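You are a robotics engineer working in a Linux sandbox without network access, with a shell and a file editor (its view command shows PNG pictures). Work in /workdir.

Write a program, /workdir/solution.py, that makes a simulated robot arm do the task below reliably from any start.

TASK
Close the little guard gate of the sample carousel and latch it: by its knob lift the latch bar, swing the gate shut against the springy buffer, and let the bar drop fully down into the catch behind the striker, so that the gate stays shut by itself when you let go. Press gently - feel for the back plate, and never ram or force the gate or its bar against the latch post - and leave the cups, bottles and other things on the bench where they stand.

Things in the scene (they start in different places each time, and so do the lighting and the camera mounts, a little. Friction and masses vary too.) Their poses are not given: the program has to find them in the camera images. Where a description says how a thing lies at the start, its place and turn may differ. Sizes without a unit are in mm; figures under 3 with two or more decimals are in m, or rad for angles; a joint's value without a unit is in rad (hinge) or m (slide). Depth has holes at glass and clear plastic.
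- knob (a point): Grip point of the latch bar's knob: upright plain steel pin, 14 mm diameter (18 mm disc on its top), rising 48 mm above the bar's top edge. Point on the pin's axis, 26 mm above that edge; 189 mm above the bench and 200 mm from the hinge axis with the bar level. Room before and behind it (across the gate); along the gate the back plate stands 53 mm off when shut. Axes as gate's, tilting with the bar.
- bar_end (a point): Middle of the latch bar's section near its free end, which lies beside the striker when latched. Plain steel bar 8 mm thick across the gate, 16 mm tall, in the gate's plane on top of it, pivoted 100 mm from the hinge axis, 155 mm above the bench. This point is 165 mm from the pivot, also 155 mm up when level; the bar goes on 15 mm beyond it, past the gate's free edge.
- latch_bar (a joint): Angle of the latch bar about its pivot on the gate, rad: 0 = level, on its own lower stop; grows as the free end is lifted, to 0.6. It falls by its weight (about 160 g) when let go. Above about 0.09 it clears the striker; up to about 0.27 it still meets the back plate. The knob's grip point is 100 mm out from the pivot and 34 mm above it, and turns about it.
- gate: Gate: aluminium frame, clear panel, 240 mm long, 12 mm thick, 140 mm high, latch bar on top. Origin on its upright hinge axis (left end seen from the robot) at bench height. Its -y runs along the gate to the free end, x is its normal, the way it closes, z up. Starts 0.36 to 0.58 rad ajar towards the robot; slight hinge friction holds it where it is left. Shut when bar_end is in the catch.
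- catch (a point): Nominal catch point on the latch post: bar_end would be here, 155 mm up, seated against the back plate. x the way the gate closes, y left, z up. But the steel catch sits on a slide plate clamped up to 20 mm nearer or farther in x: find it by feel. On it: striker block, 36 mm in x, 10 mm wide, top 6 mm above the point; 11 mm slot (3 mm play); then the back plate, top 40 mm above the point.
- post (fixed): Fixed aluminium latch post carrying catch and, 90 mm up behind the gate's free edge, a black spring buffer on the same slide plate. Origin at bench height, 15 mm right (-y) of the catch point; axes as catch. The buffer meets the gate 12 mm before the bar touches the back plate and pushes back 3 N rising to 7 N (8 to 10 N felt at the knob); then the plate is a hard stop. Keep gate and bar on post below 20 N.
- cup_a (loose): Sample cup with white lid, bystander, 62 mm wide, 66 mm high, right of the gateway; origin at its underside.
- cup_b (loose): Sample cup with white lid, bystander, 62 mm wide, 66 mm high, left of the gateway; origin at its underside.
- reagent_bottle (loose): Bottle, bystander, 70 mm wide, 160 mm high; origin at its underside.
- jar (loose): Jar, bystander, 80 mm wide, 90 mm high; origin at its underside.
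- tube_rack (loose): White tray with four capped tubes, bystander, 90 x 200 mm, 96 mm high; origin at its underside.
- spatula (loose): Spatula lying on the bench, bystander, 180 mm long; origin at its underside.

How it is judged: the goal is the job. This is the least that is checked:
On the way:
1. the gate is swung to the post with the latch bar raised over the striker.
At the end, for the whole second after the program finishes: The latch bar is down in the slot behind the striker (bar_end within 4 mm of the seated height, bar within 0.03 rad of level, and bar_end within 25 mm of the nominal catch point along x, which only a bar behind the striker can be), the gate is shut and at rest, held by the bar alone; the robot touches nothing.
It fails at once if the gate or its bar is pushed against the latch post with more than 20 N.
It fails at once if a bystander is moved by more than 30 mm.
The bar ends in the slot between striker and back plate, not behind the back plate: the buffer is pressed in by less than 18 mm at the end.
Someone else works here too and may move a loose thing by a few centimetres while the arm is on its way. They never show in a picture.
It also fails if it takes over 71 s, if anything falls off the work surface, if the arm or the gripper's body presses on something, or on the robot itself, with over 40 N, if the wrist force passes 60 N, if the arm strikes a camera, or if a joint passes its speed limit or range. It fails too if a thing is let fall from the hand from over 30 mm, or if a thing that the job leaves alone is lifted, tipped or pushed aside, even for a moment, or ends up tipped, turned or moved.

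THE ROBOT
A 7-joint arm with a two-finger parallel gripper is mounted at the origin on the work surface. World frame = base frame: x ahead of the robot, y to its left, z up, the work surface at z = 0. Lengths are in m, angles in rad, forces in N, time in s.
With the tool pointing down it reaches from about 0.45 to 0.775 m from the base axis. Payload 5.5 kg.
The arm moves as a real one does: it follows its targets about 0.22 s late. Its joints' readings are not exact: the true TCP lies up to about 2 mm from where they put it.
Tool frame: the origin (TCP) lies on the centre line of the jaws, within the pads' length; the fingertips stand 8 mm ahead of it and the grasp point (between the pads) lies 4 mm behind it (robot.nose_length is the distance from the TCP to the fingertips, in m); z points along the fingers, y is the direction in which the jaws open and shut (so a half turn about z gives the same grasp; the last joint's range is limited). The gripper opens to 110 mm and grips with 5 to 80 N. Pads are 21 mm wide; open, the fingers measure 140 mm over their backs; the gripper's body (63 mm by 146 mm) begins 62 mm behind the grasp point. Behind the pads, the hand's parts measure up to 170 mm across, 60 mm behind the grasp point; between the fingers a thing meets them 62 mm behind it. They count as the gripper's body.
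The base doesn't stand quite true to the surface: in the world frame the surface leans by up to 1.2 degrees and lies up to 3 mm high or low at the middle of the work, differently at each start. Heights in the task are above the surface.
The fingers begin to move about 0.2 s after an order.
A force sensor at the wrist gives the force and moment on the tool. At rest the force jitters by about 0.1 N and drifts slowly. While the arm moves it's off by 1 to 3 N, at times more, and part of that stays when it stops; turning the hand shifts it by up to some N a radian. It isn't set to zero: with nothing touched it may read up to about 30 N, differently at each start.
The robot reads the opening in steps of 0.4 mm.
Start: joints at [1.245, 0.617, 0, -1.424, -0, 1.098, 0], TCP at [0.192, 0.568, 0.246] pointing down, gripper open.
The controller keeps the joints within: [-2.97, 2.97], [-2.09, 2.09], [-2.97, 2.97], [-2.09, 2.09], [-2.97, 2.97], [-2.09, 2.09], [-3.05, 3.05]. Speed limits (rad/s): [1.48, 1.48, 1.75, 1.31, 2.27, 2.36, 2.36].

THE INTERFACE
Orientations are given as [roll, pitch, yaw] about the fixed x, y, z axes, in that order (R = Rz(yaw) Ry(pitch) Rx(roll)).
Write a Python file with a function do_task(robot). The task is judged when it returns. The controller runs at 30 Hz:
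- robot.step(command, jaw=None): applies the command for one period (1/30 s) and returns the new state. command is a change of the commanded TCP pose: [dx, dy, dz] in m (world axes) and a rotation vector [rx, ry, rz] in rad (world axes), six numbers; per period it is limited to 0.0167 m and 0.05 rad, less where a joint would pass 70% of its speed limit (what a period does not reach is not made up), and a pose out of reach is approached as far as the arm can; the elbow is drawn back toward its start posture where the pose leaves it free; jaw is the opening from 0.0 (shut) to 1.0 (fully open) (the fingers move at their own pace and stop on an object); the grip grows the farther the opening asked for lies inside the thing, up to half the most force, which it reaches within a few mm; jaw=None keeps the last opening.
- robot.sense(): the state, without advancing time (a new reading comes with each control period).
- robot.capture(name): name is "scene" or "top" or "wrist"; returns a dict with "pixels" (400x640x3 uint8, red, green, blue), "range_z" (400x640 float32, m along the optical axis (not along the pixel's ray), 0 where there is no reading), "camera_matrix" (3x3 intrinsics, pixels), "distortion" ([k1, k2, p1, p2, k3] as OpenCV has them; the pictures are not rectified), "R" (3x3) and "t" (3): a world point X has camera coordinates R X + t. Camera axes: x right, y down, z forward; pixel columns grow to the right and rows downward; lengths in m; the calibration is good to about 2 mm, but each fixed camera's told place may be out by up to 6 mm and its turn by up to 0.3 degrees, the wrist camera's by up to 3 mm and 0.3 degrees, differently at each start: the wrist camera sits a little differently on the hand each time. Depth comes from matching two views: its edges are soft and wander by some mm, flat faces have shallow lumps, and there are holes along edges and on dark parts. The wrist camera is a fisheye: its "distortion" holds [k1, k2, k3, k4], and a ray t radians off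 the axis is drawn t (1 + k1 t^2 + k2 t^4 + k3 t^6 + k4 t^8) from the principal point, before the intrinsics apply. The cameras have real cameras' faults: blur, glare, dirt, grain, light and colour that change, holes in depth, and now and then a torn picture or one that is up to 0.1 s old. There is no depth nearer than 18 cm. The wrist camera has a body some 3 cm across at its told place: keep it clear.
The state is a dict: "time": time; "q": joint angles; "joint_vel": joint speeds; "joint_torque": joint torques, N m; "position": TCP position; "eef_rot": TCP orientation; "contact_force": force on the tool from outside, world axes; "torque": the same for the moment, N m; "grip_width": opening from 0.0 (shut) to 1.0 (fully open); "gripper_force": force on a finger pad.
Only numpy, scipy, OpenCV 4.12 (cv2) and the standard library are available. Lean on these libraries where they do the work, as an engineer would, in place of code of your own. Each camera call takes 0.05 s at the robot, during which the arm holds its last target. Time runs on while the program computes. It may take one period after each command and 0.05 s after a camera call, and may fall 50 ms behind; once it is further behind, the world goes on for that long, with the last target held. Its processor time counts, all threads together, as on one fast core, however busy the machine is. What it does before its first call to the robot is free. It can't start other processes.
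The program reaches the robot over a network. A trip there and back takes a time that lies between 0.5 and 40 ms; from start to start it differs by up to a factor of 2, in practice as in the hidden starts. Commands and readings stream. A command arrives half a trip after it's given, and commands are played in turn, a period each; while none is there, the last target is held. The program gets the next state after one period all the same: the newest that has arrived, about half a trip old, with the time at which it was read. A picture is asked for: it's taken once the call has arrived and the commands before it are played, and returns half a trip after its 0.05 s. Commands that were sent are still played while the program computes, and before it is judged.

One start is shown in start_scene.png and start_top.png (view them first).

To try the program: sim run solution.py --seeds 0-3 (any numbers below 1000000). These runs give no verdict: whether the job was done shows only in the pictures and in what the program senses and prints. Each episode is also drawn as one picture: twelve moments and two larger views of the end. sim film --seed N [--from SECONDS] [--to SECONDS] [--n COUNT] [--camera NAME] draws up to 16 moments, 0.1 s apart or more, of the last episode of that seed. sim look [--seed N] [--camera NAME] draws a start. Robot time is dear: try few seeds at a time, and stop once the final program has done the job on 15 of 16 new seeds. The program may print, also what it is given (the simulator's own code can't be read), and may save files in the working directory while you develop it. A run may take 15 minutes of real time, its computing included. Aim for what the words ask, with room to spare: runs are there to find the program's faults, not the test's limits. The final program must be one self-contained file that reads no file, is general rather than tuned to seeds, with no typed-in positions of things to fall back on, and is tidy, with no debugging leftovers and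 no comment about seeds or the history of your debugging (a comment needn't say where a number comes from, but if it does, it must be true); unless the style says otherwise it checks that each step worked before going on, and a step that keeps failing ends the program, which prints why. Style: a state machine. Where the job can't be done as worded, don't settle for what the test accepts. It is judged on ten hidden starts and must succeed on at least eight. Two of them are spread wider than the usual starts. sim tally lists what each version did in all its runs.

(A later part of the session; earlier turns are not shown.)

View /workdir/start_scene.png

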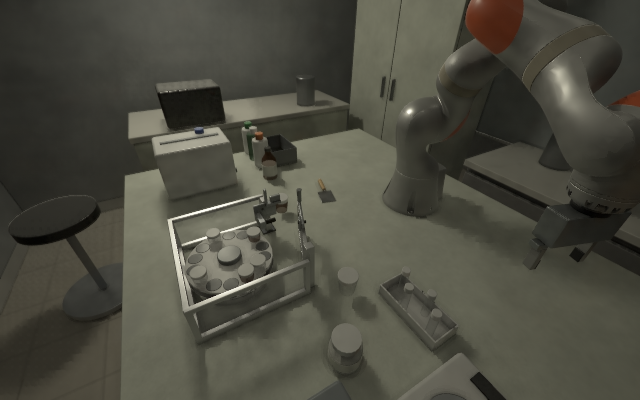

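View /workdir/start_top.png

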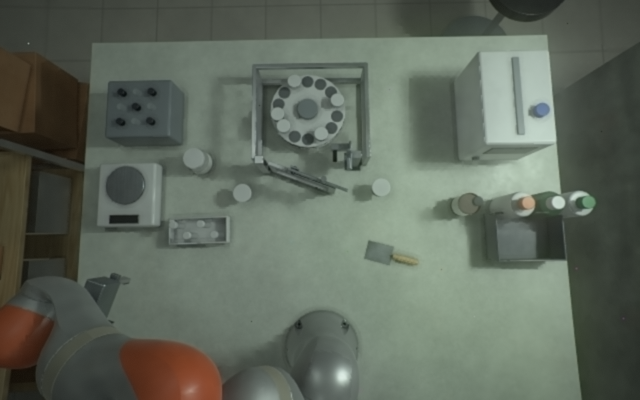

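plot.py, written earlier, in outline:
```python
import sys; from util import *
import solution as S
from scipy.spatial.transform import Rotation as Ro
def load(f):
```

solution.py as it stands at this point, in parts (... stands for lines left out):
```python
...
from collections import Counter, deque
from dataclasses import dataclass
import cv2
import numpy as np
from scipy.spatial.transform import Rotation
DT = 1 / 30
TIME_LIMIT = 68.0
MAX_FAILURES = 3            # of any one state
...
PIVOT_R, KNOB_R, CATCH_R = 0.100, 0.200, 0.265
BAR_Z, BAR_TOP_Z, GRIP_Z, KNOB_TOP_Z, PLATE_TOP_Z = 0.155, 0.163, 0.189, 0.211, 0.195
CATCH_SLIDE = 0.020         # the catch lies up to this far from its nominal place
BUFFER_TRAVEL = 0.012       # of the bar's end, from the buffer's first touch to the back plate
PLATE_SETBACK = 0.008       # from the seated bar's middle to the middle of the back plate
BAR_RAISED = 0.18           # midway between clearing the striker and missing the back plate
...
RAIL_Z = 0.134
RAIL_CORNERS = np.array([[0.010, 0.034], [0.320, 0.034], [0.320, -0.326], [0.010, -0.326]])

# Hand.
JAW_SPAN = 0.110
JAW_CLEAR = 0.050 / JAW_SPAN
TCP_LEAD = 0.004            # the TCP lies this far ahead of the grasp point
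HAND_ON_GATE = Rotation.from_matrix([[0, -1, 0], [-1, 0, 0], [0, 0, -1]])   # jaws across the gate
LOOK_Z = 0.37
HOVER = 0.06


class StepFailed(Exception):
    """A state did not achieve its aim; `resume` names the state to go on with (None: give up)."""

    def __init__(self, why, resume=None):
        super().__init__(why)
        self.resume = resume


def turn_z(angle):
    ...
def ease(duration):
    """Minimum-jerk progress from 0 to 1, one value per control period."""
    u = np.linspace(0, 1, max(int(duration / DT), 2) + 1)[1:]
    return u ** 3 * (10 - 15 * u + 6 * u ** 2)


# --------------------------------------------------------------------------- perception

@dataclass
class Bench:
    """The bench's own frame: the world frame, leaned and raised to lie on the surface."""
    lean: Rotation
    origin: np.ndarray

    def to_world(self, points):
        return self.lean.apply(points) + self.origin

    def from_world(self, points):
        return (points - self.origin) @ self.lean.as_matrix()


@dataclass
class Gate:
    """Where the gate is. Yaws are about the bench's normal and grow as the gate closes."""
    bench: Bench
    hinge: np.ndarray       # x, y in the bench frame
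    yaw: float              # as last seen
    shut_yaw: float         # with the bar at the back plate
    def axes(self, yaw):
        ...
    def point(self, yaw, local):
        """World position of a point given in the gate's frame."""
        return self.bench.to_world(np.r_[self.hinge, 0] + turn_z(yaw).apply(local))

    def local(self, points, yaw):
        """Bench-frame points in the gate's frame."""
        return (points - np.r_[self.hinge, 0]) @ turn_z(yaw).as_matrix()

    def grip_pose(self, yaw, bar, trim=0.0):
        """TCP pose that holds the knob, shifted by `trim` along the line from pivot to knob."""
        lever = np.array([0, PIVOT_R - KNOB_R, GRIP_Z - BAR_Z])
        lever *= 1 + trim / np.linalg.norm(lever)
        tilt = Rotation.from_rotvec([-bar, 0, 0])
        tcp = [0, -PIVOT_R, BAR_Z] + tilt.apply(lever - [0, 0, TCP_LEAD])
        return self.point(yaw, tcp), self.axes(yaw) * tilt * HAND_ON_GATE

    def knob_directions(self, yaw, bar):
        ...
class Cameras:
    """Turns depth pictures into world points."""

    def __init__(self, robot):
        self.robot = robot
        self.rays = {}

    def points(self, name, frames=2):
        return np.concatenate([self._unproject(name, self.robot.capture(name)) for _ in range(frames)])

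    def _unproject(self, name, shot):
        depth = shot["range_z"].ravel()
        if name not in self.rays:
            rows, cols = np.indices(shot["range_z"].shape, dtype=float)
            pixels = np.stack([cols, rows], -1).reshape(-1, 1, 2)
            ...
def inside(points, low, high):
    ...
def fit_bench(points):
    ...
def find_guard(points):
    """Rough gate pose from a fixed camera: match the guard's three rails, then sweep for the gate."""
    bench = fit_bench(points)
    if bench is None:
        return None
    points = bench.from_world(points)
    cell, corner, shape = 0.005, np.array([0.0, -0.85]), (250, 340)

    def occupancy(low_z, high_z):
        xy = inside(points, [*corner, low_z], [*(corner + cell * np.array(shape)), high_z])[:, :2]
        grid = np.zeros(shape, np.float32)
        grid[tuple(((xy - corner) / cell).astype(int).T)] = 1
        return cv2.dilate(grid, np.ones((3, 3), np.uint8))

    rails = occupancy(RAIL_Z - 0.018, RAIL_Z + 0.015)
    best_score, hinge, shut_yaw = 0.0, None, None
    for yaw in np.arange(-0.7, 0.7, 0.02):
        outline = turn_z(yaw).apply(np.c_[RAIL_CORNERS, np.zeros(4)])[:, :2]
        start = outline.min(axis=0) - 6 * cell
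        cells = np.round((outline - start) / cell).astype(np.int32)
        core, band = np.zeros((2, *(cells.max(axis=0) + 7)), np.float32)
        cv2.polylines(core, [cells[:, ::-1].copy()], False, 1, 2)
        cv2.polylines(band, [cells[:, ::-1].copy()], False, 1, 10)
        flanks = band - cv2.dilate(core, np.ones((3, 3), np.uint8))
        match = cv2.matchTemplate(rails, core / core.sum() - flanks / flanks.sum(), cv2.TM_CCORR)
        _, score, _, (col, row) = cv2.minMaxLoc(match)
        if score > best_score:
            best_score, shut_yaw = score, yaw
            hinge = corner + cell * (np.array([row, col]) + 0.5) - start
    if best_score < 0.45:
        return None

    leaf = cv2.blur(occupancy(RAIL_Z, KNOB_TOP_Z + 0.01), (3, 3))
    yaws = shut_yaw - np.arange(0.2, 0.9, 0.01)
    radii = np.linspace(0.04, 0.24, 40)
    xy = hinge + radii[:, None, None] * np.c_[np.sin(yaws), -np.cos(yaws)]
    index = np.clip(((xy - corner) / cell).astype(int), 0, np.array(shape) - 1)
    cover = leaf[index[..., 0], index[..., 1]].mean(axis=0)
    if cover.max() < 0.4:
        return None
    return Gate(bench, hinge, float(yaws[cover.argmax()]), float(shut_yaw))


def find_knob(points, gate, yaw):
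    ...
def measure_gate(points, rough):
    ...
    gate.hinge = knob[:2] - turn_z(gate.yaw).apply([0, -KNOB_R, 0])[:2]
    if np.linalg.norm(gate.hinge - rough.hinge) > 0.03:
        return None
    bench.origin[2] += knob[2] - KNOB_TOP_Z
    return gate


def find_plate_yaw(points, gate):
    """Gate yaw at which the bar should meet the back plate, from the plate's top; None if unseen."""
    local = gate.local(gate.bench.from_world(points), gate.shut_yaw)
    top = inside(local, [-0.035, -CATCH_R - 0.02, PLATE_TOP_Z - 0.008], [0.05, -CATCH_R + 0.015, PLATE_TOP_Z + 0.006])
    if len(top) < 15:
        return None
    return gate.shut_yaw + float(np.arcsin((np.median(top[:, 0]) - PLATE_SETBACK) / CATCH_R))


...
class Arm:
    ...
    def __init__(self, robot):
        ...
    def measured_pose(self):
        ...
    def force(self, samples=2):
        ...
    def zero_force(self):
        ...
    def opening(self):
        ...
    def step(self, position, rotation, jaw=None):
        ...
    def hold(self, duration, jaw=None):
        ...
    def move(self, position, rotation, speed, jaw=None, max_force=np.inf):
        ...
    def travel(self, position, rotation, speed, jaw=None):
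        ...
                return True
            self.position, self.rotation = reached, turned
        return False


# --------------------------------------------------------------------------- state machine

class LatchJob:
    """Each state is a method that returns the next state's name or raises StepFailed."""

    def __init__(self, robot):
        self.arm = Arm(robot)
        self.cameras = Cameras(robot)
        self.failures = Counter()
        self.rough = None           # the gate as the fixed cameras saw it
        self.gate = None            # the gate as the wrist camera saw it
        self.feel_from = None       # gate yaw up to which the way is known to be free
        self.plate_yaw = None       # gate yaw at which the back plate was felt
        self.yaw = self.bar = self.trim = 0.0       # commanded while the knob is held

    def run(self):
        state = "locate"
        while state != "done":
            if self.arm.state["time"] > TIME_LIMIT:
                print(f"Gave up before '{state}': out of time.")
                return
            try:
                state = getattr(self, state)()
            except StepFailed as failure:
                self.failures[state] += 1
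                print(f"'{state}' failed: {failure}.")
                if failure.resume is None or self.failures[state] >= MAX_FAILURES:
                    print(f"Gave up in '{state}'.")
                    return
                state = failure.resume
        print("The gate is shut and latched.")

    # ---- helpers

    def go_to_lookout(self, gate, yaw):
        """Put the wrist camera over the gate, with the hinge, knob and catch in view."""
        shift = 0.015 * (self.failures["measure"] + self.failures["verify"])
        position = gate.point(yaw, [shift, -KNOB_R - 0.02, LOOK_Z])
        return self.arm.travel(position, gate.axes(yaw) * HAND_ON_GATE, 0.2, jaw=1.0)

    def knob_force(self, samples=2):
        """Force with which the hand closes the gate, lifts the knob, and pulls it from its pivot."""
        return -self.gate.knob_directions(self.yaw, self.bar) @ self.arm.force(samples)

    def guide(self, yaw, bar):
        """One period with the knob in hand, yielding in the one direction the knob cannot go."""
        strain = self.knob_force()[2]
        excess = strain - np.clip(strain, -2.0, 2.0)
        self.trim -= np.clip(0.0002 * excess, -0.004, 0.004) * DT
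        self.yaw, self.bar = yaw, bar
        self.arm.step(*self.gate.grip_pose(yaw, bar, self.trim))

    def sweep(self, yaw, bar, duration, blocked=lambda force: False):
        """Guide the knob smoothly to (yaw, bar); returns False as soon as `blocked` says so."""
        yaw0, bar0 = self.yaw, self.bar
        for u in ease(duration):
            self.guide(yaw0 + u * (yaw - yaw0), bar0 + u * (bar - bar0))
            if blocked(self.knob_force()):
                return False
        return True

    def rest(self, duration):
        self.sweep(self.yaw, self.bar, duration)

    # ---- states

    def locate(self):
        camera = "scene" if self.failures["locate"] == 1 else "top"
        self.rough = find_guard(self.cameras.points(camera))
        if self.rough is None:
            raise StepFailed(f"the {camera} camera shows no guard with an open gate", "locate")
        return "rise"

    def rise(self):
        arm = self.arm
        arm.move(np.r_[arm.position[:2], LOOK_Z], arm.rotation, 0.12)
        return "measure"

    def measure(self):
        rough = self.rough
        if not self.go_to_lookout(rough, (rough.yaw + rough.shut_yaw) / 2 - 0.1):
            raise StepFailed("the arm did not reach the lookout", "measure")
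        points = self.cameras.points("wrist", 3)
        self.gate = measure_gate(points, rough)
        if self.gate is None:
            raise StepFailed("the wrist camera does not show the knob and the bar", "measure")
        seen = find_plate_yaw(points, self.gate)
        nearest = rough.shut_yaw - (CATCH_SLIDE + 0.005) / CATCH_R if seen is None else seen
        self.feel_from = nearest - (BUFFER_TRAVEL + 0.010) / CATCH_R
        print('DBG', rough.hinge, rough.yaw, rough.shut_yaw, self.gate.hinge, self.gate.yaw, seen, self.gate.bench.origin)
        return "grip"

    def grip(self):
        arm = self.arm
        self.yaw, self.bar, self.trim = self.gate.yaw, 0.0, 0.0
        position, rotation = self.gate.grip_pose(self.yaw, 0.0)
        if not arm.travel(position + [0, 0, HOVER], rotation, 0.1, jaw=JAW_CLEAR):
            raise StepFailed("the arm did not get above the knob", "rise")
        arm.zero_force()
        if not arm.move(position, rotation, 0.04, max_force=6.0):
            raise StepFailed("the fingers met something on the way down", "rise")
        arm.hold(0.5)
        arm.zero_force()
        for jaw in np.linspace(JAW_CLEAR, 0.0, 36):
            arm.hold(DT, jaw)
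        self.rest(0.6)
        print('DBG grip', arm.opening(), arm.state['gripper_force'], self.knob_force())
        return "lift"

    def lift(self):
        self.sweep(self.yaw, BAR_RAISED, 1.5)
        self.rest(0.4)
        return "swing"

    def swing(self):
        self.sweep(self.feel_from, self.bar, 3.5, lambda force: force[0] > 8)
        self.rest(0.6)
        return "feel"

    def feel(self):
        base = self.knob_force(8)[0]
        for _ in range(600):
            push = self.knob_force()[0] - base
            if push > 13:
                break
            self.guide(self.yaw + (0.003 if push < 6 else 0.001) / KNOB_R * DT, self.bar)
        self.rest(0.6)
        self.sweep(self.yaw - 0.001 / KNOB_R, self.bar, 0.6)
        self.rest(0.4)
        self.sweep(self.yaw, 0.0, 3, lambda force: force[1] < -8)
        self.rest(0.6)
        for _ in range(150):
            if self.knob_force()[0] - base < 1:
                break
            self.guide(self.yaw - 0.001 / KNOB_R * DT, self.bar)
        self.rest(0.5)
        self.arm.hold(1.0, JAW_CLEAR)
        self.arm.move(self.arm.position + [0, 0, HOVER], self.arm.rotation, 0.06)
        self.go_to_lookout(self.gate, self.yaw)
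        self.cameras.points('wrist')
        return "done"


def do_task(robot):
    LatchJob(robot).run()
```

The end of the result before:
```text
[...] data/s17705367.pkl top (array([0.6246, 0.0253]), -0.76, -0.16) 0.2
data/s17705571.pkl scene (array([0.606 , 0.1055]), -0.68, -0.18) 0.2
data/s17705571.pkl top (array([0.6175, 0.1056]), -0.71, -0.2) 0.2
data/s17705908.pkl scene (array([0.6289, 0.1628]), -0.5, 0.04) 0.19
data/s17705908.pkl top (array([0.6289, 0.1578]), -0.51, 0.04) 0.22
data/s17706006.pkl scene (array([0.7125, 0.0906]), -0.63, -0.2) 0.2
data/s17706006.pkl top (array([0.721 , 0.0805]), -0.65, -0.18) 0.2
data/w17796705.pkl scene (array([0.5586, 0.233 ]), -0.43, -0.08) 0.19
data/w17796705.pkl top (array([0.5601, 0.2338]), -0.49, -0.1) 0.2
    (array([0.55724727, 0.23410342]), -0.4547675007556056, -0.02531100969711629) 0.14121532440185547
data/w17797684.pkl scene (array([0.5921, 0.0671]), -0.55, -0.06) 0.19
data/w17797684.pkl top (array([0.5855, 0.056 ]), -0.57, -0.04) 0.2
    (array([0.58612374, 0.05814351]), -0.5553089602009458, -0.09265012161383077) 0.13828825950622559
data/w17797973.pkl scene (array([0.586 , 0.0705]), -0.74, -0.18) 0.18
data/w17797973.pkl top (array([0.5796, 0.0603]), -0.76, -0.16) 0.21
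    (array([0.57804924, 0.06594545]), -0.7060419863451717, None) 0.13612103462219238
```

```bash
cd /workdir; cat solution.py wrap.txt > dev.py; sim run dev.py --seeds 4-5; python3 plot.py $(ls data/r*.pkl)
```

View /workdir/z.png

```text
seed 4: ran (38.98 s, 0.06 s of it while the program computed)
  peaks (forces smoothed over 0.04 s; joint_speed as a share of its limit): {'wrist_N': 16.38, 'joint_speed': 0.4}
  printed:
    DBG [0.58746554 0.06557589] -0.7699999999999998 -0.1999999999999995 [0.57754421 0.06572022] -0.7072680559728719 -0.14972077190227748 [0.         0.         0.00695283]
    DBG grip 0.013546425339366517 39.99989211559296 [ 0.15397517 -0.01040922 -0.05982264]
    The gate is shut and latched.
    locate@0.0 rise@0.0 measure@1.2 grip@5.4 lift@11.1 swing@13.0 feel@17.1
    data/r218050520.pkl
seed 5: ran (36.58 s, 0.06 s of it while the program computed)
  peaks (forces smoothed over 0.04 s; joint_speed as a share of its limit): {'wrist_N': 16.81, 'joint_speed': 0.39}
  printed:
    DBG [0.56009565 0.23381805] -0.4899999999999996 -0.09999999999999942 [0.55604229 0.23596948] -0.449659025074124 -0.019349764955543552 [ 0.          0.         -0.00068593]
    DBG grip 0.013546425339366517 39.99998331069946 [ 0.28140657 -0.06187202 -0.28186006]
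    The gate is shut and latched.
    locate@0.0 rise@0.0 measure@1.2 grip@4.8 lift@10.6 swing@12.5 feel@16.6
    data/r218045336.pkl
seed 4 drawn, picture: /workdir/pics/film_9_4.png
seed 5 drawn, picture: /workdir/pics/film_9_5.png
2 run
```

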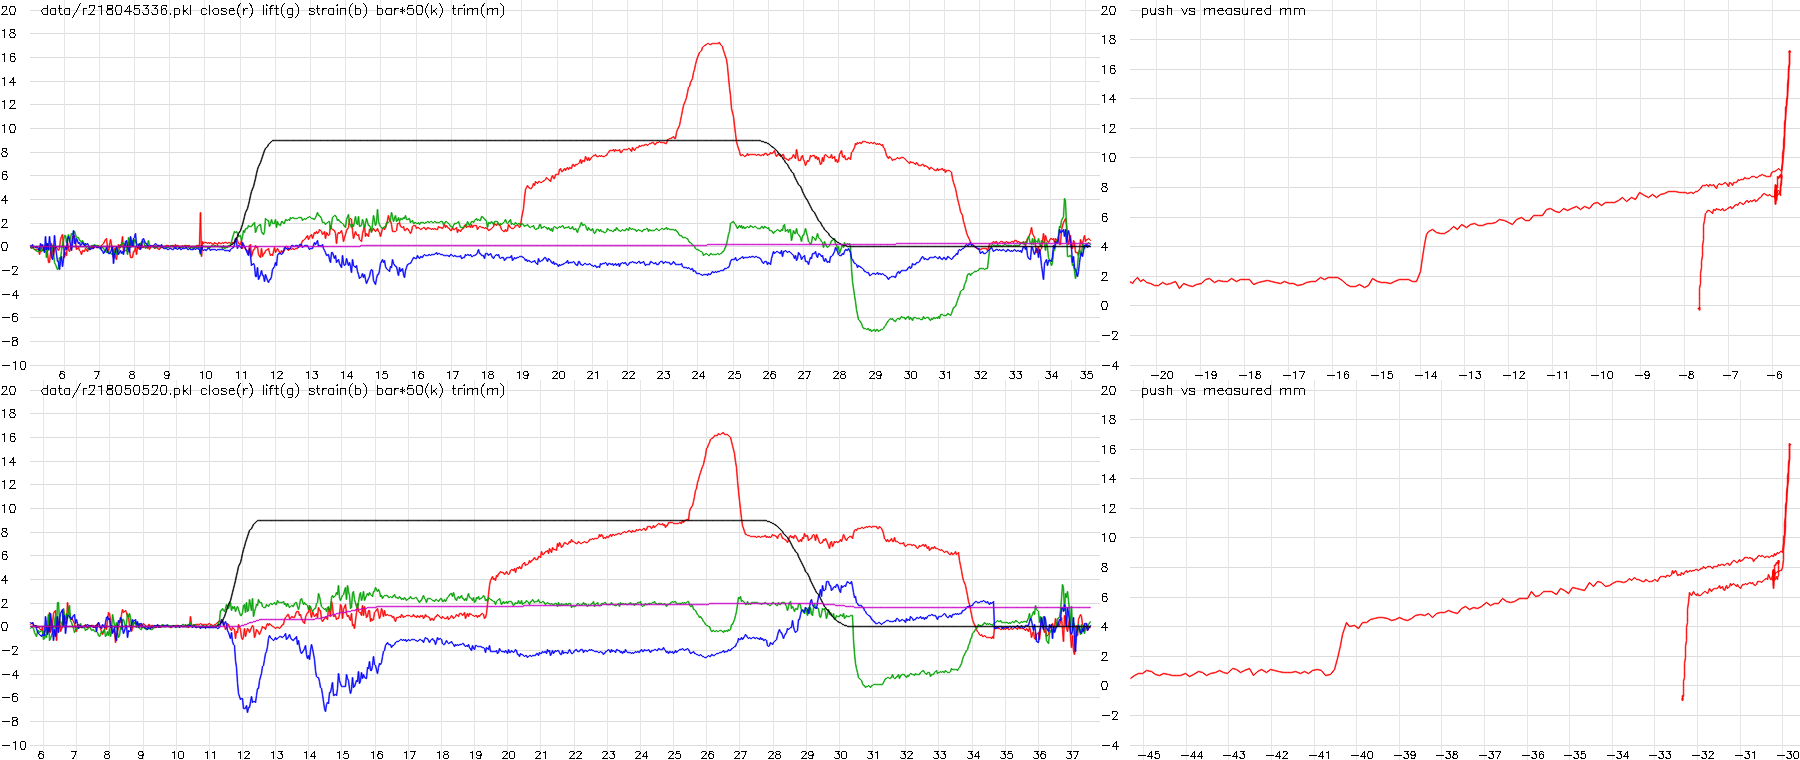

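View /workdir/pics/film_9_4.png

```bash
cd /workdir; cat > v.py <<'E'
from plot import *
rows=[]
for f in sys.argv[1:]:
    A,st,d=load(f); g=d['g']; G=S.Gate(S.Bench(Ro.from_rotvec(g[0]),g[1]),*g[2:]); w=[c for n,c in d['C'] if n=='wrist']; r=[]
    for c in (w[0],w[-1]):
        r.append(c['pixels'][...,::-1][:,100:540])
        P=G.local(G.bench.from_world(cloud(c,1).reshape(-1,3)),G.shut_yaw)
        r.append(cv2.resize(cv2.dilate(col(ortho(P,np.zeros(3),-.17,.08,-.31,.04,.00125),.13,.22),np.ones((2,2))),(560,400),interpolation=0))
    rows.append(np.hstack(r))
cv2.imwrite('w.png',np.vstack(rows))
E
python3 v.py data/r*.pkl
```

View /workdir/w.png

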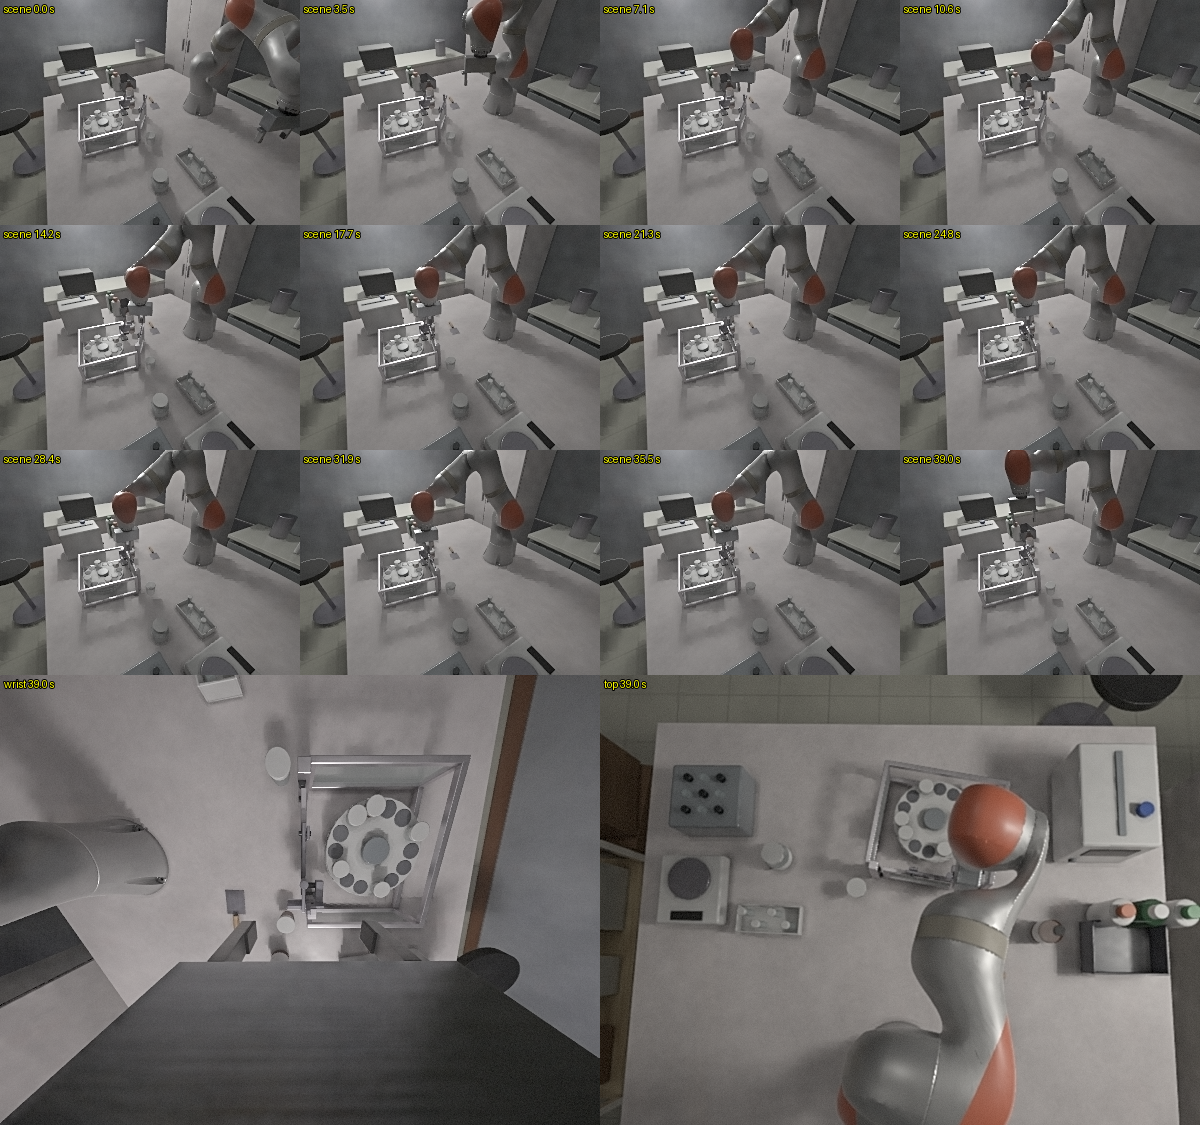

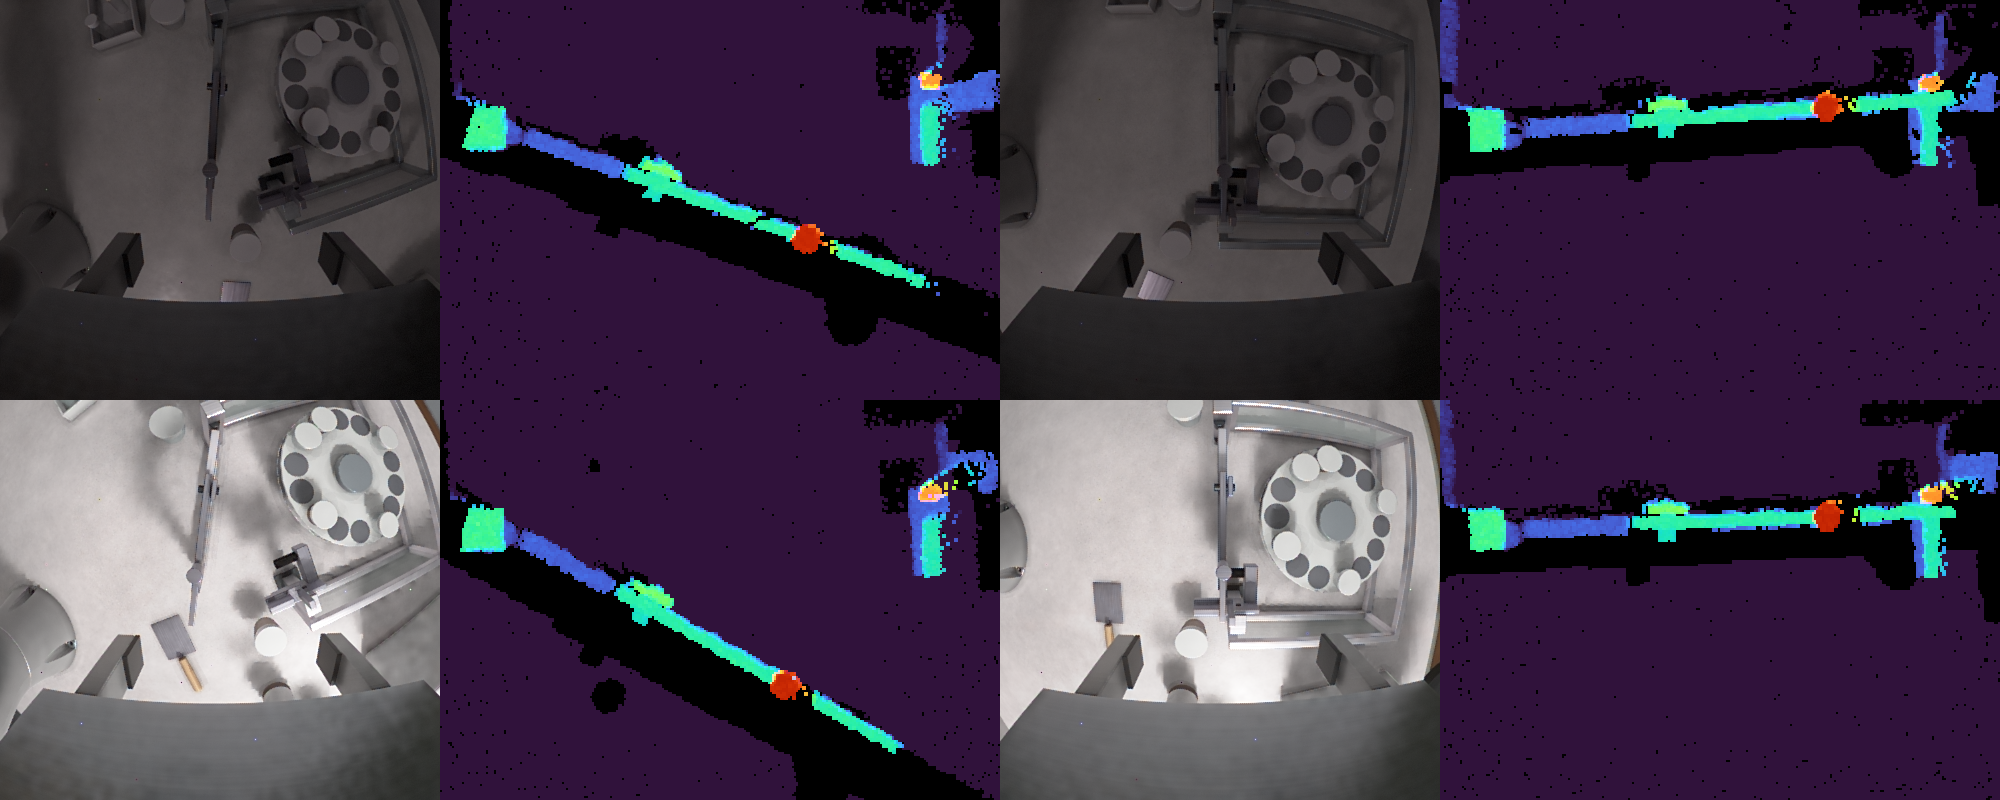

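```bash
cd /workdir; cat > edit.py <<'E'
s=open('solution.py').read()
def rep(a,b):
    global s
    assert s.count(a)==1,a
    s=s.replace(a,b)
rep('''LOOK_Z = 0.37
HOVER = 0.06
''','''PIN_WIDTHS = (0.011, 0.020)     # openings that mean the pads are on the pin or on its disc
LOOK_Z, LOOK_REACH = 0.36, 0.70
HOVER = 0.06

# Feeling the way: speeds and forces at the knob.
SEEK_SPEED, CREEP_SPEED = 0.004, 0.0012
BUFFER_FORCE = 2.2          # above free swinging: the buffer has been met
PLATE_FORCE = 7.5           # above free swinging: no less than this is felt at the back plate
KNEE_FORCE = 1.5            # a rise in KNEE_TIME that is too steep to be the buffer's
KNEE_TIME = 0.4
MAX_PUSH = 14.0
PLATE_GAP = 0.0006          # kept from the back plate while the bar goes down
SLOT_TRAVEL = 0.005         # the striker must take the load within this of the back plate
''')
rep('''    shut_yaw: float         # with the bar at the back plate''','''    shut_yaw: float         # with the bar at the nominal catch point''')
rep('''    def grip_pose(''','''    def yaw_towards(self, point):
        """Yaw at which the gate points at a bench-frame point."""
        dx, dy = point[:2] - self.hinge
        return float(np.arctan2(dx, -dy))

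    def grip_pose(''')
rep('''    def points(self, name, frames=2):
        return np.concatenate([self._unproject(name, self.robot.capture(name)) for _ in range(frames)])
''','''    def clouds(self, name, frames):
        shots = [self.robot.capture(name) for _ in range(frames)]
        return [self._unproject(name, shot) for shot in shots]
''')
rep('''    return Gate(bench, hinge, float(yaws[cover.argmax()]), float(shut_yaw))''','''    return Gate(bench, hinge, float(yaws[cover > 0.85 * cover.max()].mean()), float(shut_yaw))''')
rep('''def find_plate_yaw(''','''def consensus(gates):
    """The middle one of several measurements, if another bears it out; else None."""
    gates = [gate for gate in gates if gate is not None]
    if len(gates) < 2:
        return None
    marks = np.array([[*gate.point(gate.yaw, [0, -KNOB_R, GRIP_Z]), *gate.hinge] for gate in gates])
    gaps = np.linalg.norm(marks[:, None] - marks, axis=2)
    middle = gaps.sum(axis=1).argmin()
    return gates[middle] if np.sort(gaps[middle])[1] < 0.004 else None


def find_plate_yaw(''')
s=s[:s.index('class LatchJob')]+'''class LatchJob:
    """Each state is a method that returns the next state's name or raises StepFailed."""

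    def __init__(self, robot):
        self.arm = Arm(robot)
        self.cameras = Cameras(robot)
        self.failures = Counter()
        self.gate = None            # from a fixed camera at first, then from the wrist camera
        self.plate_range = None     # gate yaws between which the back plate must be met
        self.free_push = None       # closing force with the gate swinging free
        self.plate_yaw = None       # hand's yaw about the hinge when the back plate was felt
        self.yaw = self.bar = self.trim = 0.0       # commanded while the knob is held

    def run(self):
        state = "locate"
        while state != "done":
            if self.arm.state["time"] > TIME_LIMIT:
                print(f"Gave up before '{state}': out of time.")
                return
            try:
                state = getattr(self, state)()
            except StepFailed as failure:
                self.failures[state] += 1
                print(f"'{state}' failed: {failure}.")
                if self.failures[state] >= MAX_FAILURES:
                    print(f"Gave up: '{state}' keeps failing.")
                    return
                state = failure.resume
        print("The gate is shut and latched.")

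    # ---- helpers

    def look_at_gate(self, yaw, attempt):
        """Wrist-camera clouds from over the gate; each further attempt looks from a new place."""
        position = self.gate.point(yaw, [0.015 * attempt, -KNOB_R - 0.01, LOOK_Z])
        position[:2] *= min(1.0, LOOK_REACH / np.linalg.norm(position[:2]))
        self.arm.travel(position, self.gate.axes(yaw) * HAND_ON_GATE, 0.2, jaw=1.0)
        return self.cameras.clouds("wrist", 3)

    def knob_force(self, samples=2):
        """Force with which the hand closes the gate, lifts the knob, and pulls it from its pivot."""
        return -self.gate.knob_directions(self.yaw, self.bar) @ self.arm.force(samples)

    def push(self):
        """Closing force beyond what the free gate takes."""
        return self.knob_force(3)[0] - self.free_push

    def hand_yaw(self):
        """Measured angle of the TCP about the hinge."""
        return self.gate.yaw_towards(self.gate.bench.from_world(self.arm.measured_pose()[0]))

    def check_grip(self):
        opening = self.arm.opening()
        if not PIN_WIDTHS[0] < opening < PIN_WIDTHS[1] or self.arm.state["gripper_force"] < 10:
            self.gate.yaw = self.yaw
            raise StepFailed(f"the knob is not in the jaws (opening {opening * 1000:.0f} mm)", "rise")

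    def guide(self, yaw, bar):
        """One period with the knob in hand, yielding in the one direction the knob cannot go."""
        strain = self.knob_force()[2]
        excess = strain - np.clip(strain, -2.0, 2.0)
        self.trim -= np.clip(0.0002 * excess, -0.004, 0.004) * DT
        self.yaw, self.bar = yaw, bar
        self.arm.step(*self.gate.grip_pose(yaw, bar, self.trim))

    def creep(self, closing=0.0, lifting=0.0):
        """One period at the given speeds of the knob."""
        self.guide(self.yaw + closing * DT / KNOB_R, self.bar + lifting * DT / (KNOB_R - PIVOT_R))

    def sweep(self, yaw, bar, duration, max_force=np.inf):
        """Guide the knob smoothly to (yaw, bar); stops and returns False if it meets `max_force`."""
        yaw0, bar0 = self.yaw, self.bar
        for u in ease(duration):
            self.guide(yaw0 + u * (yaw - yaw0), bar0 + u * (bar - bar0))
            if self.knob_force()[:2].max() > max_force:
                return False
        return True

    def rest(self, duration):
        self.sweep(self.yaw, self.bar, duration)

    # ---- states

    def locate(self):
        """Find the guard and its gate roughly, with a fixed camera."""
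        camera = "scene" if self.failures["locate"] % 2 else "top"
        self.gate = find_guard(np.concatenate(self.cameras.clouds(camera, 2)))
        if self.gate is None:
            raise StepFailed(f"the {camera} camera shows no guard with an open gate", "locate")
        return "rise"

    def rise(self):
        """Go straight up, with open jaws, to a height that clears everything on the bench."""
        arm = self.arm
        if arm.opening() < 0.9 * JAW_CLEAR * JAW_SPAN:
            arm.hold(0.9, JAW_CLEAR)
        if not arm.travel(np.r_[arm.position[:2], LOOK_Z], arm.rotation, 0.1):
            raise StepFailed("the arm did not rise", "rise")
        return "measure"

    def measure(self):
        """Measure the knob, the hinge and the back plate with the wrist camera."""
        rough = self.gate
        clouds = self.look_at_gate(0.7 * rough.yaw + 0.3 * rough.shut_yaw, self.failures["measure"])
        gate = consensus([measure_gate(cloud, rough) for cloud in clouds])
        if gate is None:
            raise StepFailed("the wrist camera does not show the knob and the bar", "measure")
        seen = find_plate_yaw(np.concatenate(clouds), gate)
        middle, doubt = (gate.shut_yaw, CATCH_SLIDE + 0.012) if seen is None else (seen, 0.012)
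        self.gate = gate
        self.plate_range = (middle - doubt / CATCH_R, middle + doubt / CATCH_R)
        return "grip"

    def grip(self):
        """Come down on the knob with one finger on each side of the gate, and close."""
        arm = self.arm
        self.yaw, self.bar, self.trim = self.gate.yaw, 0.0, 0.0
        position, rotation = self.gate.grip_pose(self.yaw, self.bar)
        if not arm.travel(position + [0, 0, HOVER], rotation, 0.1, jaw=JAW_CLEAR):
            raise StepFailed("the arm did not get above the knob", "rise")
        arm.zero_force()
        if not arm.move(position, rotation, 0.04, max_force=8.0):
            raise StepFailed("the fingers met something on the way down", "rise")
        arm.hold(0.5)
        arm.zero_force()
        for jaw in np.linspace(JAW_CLEAR, 0.0, 36):
            arm.hold(DT, jaw)
        self.rest(0.6)
        self.check_grip()
        return "lift"

    def lift(self):
        """Raise the bar to where it passes over the striker but still meets the back plate."""
        if not self.sweep(self.yaw, BAR_RAISED, 2.2, max_force=MAX_PUSH):
            self.sweep(self.yaw, 0.0, 1.5)
            raise StepFailed("the bar does not lift", "rise")
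        self.rest(0.3)
        self.check_grip()
        return "swing"

    def swing(self):
        """Swing the gate to just short of the buffer."""
        short = self.plate_range[0] - BUFFER_TRAVEL / CATCH_R
        closing = short > self.yaw
        duration = max(1.5, abs(short - self.yaw) / 0.1)
        if not self.sweep(short, self.bar, duration, max_force=8.0 if closing else np.inf):
            self.sweep(self.yaw - 0.01 / KNOB_R, self.bar, 0.5)
            raise StepFailed("the gate met something before the buffer", "swing")
        self.rest(0.6)
        self.check_grip()
        self.free_push = self.knob_force(8)[0]
        return "find_buffer"

    def find_buffer(self):
        """Close slowly until the buffer pushes back."""
        while self.push() < BUFFER_FORCE:
            if self.yaw > self.plate_range[1]:
                raise StepFailed("no buffer was felt", "swing")
            self.creep(closing=SEEK_SPEED)
        return "find_plate"

    def find_plate(self):
        """Creep into the buffer until the force turns sharply up at the back plate."""
        recent = deque([self.push()], maxlen=round(KNEE_TIME / DT))
        while not (recent[-1] > PLATE_FORCE and recent[-1] - recent[0] > KNEE_FORCE):
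            if recent[-1] > MAX_PUSH or self.yaw > self.plate_range[1]:
                raise StepFailed("no back plate was felt", "swing")
            self.creep(closing=CREEP_SPEED)
            recent.append(self.push())
        self.rest(0.35)
        if self.yaw < self.plate_range[0]:
            raise StepFailed("the gate stopped short of the catch", "swing")
        self.plate_yaw = self.hand_yaw()
        return "back_off"

    def back_off(self):
        """Take the bar just off the back plate, so that it hangs over the slot."""
        limit = self.yaw - SLOT_TRAVEL / KNOB_R
        while self.hand_yaw() > self.plate_yaw - PLATE_GAP / KNOB_R:
            if self.yaw < limit:
                raise StepFailed("the bar does not come off the back plate", "swing")
            self.creep(closing=-CREEP_SPEED)
        self.rest(0.4)
        return "lower"

    def lower(self):
        """Lower the bar until the hand feels it bear on something: that must be its own stop."""
        push, carried = self.knob_force(8)[:2]
        while self.knob_force(3)[1] > carried - 3.5 and self.bar > -0.04:
            rubbing = self.knob_force(3)[0] > push + 3.0
            self.creep(closing=-CREEP_SPEED * rubbing, lifting=-0.004 if self.bar > 0.02 else -0.0012)
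        if self.bar > 0.035:
            self.sweep(self.yaw, BAR_RAISED, 1.5)
            raise StepFailed("the bar stopped above the bottom of the slot", "find_plate")
        self.rest(0.3)
        return "ease_back"

    def ease_back(self):
        """Give way to the buffer until the striker has taken its push off the hand."""
        while self.push() > 1.5:
            if self.hand_yaw() < self.plate_yaw - SLOT_TRAVEL / KNOB_R:
                raise StepFailed("the striker does not hold the bar", "lift")
            self.creep(closing=-CREEP_SPEED)
        self.rest(0.4)
        return "release"

    def release(self):
        """Open the jaws and draw the fingers up off the knob."""
        arm = self.arm
        arm.hold(1.0, JAW_CLEAR)
        if arm.opening() < 0.8 * JAW_CLEAR * JAW_SPAN:
            raise StepFailed("the jaws did not open", "release")
        arm.move(arm.position + [0, 0, HOVER], arm.rotation, 0.06)
        return "verify"

    def verify(self):
        """Look whether the gate has stayed where it was left, with its bar down."""
        points = np.concatenate(self.look_at_gate(self.yaw, self.failures["verify"]))
        knob = find_knob(self.gate.bench.from_world(points), self.gate, self.yaw)
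        if knob is None:
            raise StepFailed("the knob is not where it was left", "verify")
        sprung = (self.yaw - self.gate.yaw_towards(knob)) * KNOB_R
        raised = knob[2] - KNOB_TOP_Z
        if sprung > 0.005 or raised > 0.0025:
            raise StepFailed(f"the knob is {sprung * 1000:.1f} mm back and {raised * 1000:.1f} mm up", "verify")
        return "done"


def do_task(robot):
    LatchJob(robot).run()
'''
rep('''`resume` names the state to go on with (None: give up)."""''','''`resume` names the state to go on with."""''')
rep("why, resume=None","why, resume")
open('solution.py','w').write(s)
E
python3 edit.py; mkdir -p old; mv data/r*.pkl old/
cat > rep.py <<'E'
from plot import *
for f in sys.argv[1:]:
    A,st,d=load(f); st=np.array(st); g=d['g']; G=S.Gate(S.Bench(Ro.from_rotvec(g[0]),g[1]),*g[2:]); w=[c for n,c in d['C'] if n=='wrist']
    P0=cloud(w[0],1).reshape(-1,3); P1=cloud(w[-1],1).reshape(-1,3); seen=S.find_plate_yaw(P0,G); yaw=A[st=='release',4][-1]/200
    k=S.find_knob(G.bench.from_world(P1),G,yaw); L=G.local(G.bench.from_world(P1),G.yaw_towards(k)); e=S.inside(L,[-.003,-.252,.15],[.003,-.235,.2]); pl=S.inside(L,[-.01,-.28,.187],[.03,-.25,.2])
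    py=A[st=='find_plate',5][-1]; 
    print(f[5:],'hinge',G.hinge.round(3),'shut %.2f ajar %.2f slide %.0f | felt-seen %.1f buf %.1f slot %.1f | push %.1f strain %.1f down %.1f bar %.3f | knob dz %.1f back %.1f end dz %.1f plate dx %.1f'%(G.shut_yaw,G.shut_yaw-G.yaw,(seen-G.shut_yaw)*265,py-seen*200,py-A[st=='find_buffer',5][-1],py-A[st=='ease_back',5][-1],A[:,1].max(),abs(A[:,3]).max(),A[:,2].min(),A[st=='release',6][-1],(k[2]-.211)*1e3,(yaw-G.yaw_towards(k))*200,(np.median(e[:,2])-.163)*1e3,np.median(pl[:,0])*1e3))
E
cat solution.py wrap.txt > dev.py; sim run dev.py --seeds 0-3; python3 rep.py data/r*.pkl; python3 plot.py data/r*.pkl
```

View /workdir/z.png

```text
seed 0: ran (42.76 s, 0.38 s of it while the program computed)
  peaks (forces smoothed over 0.04 s; joint_speed as a share of its limit): {'wrist_N': 12.87, 'joint_speed': 0.4}
  printed:
    The gate is shut and latched.
    locate@0.0 rise@0.0 measure@1.9 grip@6.0 lift@11.8 swing@14.3 find_buffer@19.6 find_plate@22.3 back_off@29.1 lower@30.6 ease_back@36.3 release@38.1 verify@40.1
    data/r218270752.pkl
seed 1: ran (46.19 s, 0.28 s of it while the program computed)
  peaks (forces smoothed over 0.04 s; joint_speed as a share of its limit): {'wrist_N': 13.7, 'joint_speed': 0.42}
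  printed:
    The gate is shut and latched.
    locate@0.0 rise@0.0 measure@1.9 grip@6.3 lift@12.0 swing@14.5 find_buffer@19.6 find_plate@22.5 back_off@31.5 lower@33.0 ease_back@39.1 release@41.6 verify@43.6
    data/r218274618.pkl
seed 2: ran (43.84 s, 0.32 s of it while the program computed)
  peaks (forces smoothed over 0.04 s; joint_speed as a share of its limit): {'wrist_N': 12.65, 'joint_speed': 0.43}
  printed:
    The gate is shut and latched.
    locate@0.0 rise@0.0 measure@1.9 grip@6.3 lift@12.1 swing@14.6 find_buffer@18.7 find_plate@21.1 back_off@29.4 lower@30.9 ease_back@37.0 release@39.2 verify@41.2
    data/r218270951.pkl
seed 3: ran (45.1 s, 0.31 s of it while the program computed)
  peaks (forces smoothed over 0.04 s; joint_speed as a share of its limit): {'wrist_N': 14.12, 'joint_speed': 0.41}
  printed:
    The gate is shut and latched.
    locate@0.0 rise@0.0 measure@1.9 grip@5.9 lift@11.7 swing@14.2 find_buffer@18.4 find_plate@19.9 back_off@31.2 lower@32.7 ease_back@38.5 release@40.5 verify@42.5
    data/r218276837.pkl
seed 0 drawn, picture: /workdir/pics/film_13_0.png
seed 1 drawn, picture: /workdir/pics/film_13_1.png
seed 2 drawn, picture: /workdir/pics/film_13_2.png
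seed 3 drawn, picture: /workdir/pics/film_13_3.png
4 run
r218270752.pkl hinge [0.607 0.104] shut -0.18 ajar 0.49 slide 19 | felt-seen -0.6 buf 7.9 slot 1.9 | push 13.3 strain 5.1 down -7.8 bar 0.003 | knob dz 0.8 back -0.5 end dz 1.1 plate dx 10.9
r218270951.pkl hinge [0.703 0.077] shut -0.18 ajar 0.40 slide 12 | felt-seen 0.6 buf 9.8 slot 2.4 | push 12.5 strain 3.6 down -6.2 bar -0.003 | knob dz -0.2 back -0.6 end dz 0.2 plate dx 10.9
r218274618.pkl hinge [0.623 0.022] shut -0.20 ajar 0.51 slide 9 | felt-seen 2.9 buf 10.6 slot 2.6 | push 13.1 strain 7.0 down -5.9 bar -0.003 | knob dz 0.3 back 2.2 end dz -0.3 plate dx 11.9
r218276837.pkl hinge [0.623 0.161] shut 0.04 ajar 0.52 slide -19 | felt-seen -0.0 buf 13.3 slot 1.9 | push 14.0 strain 5.1 down -6.9 bar 0.001 | knob dz -0.1 back 0.2 end dz -0.4 plate dx 10.9
```

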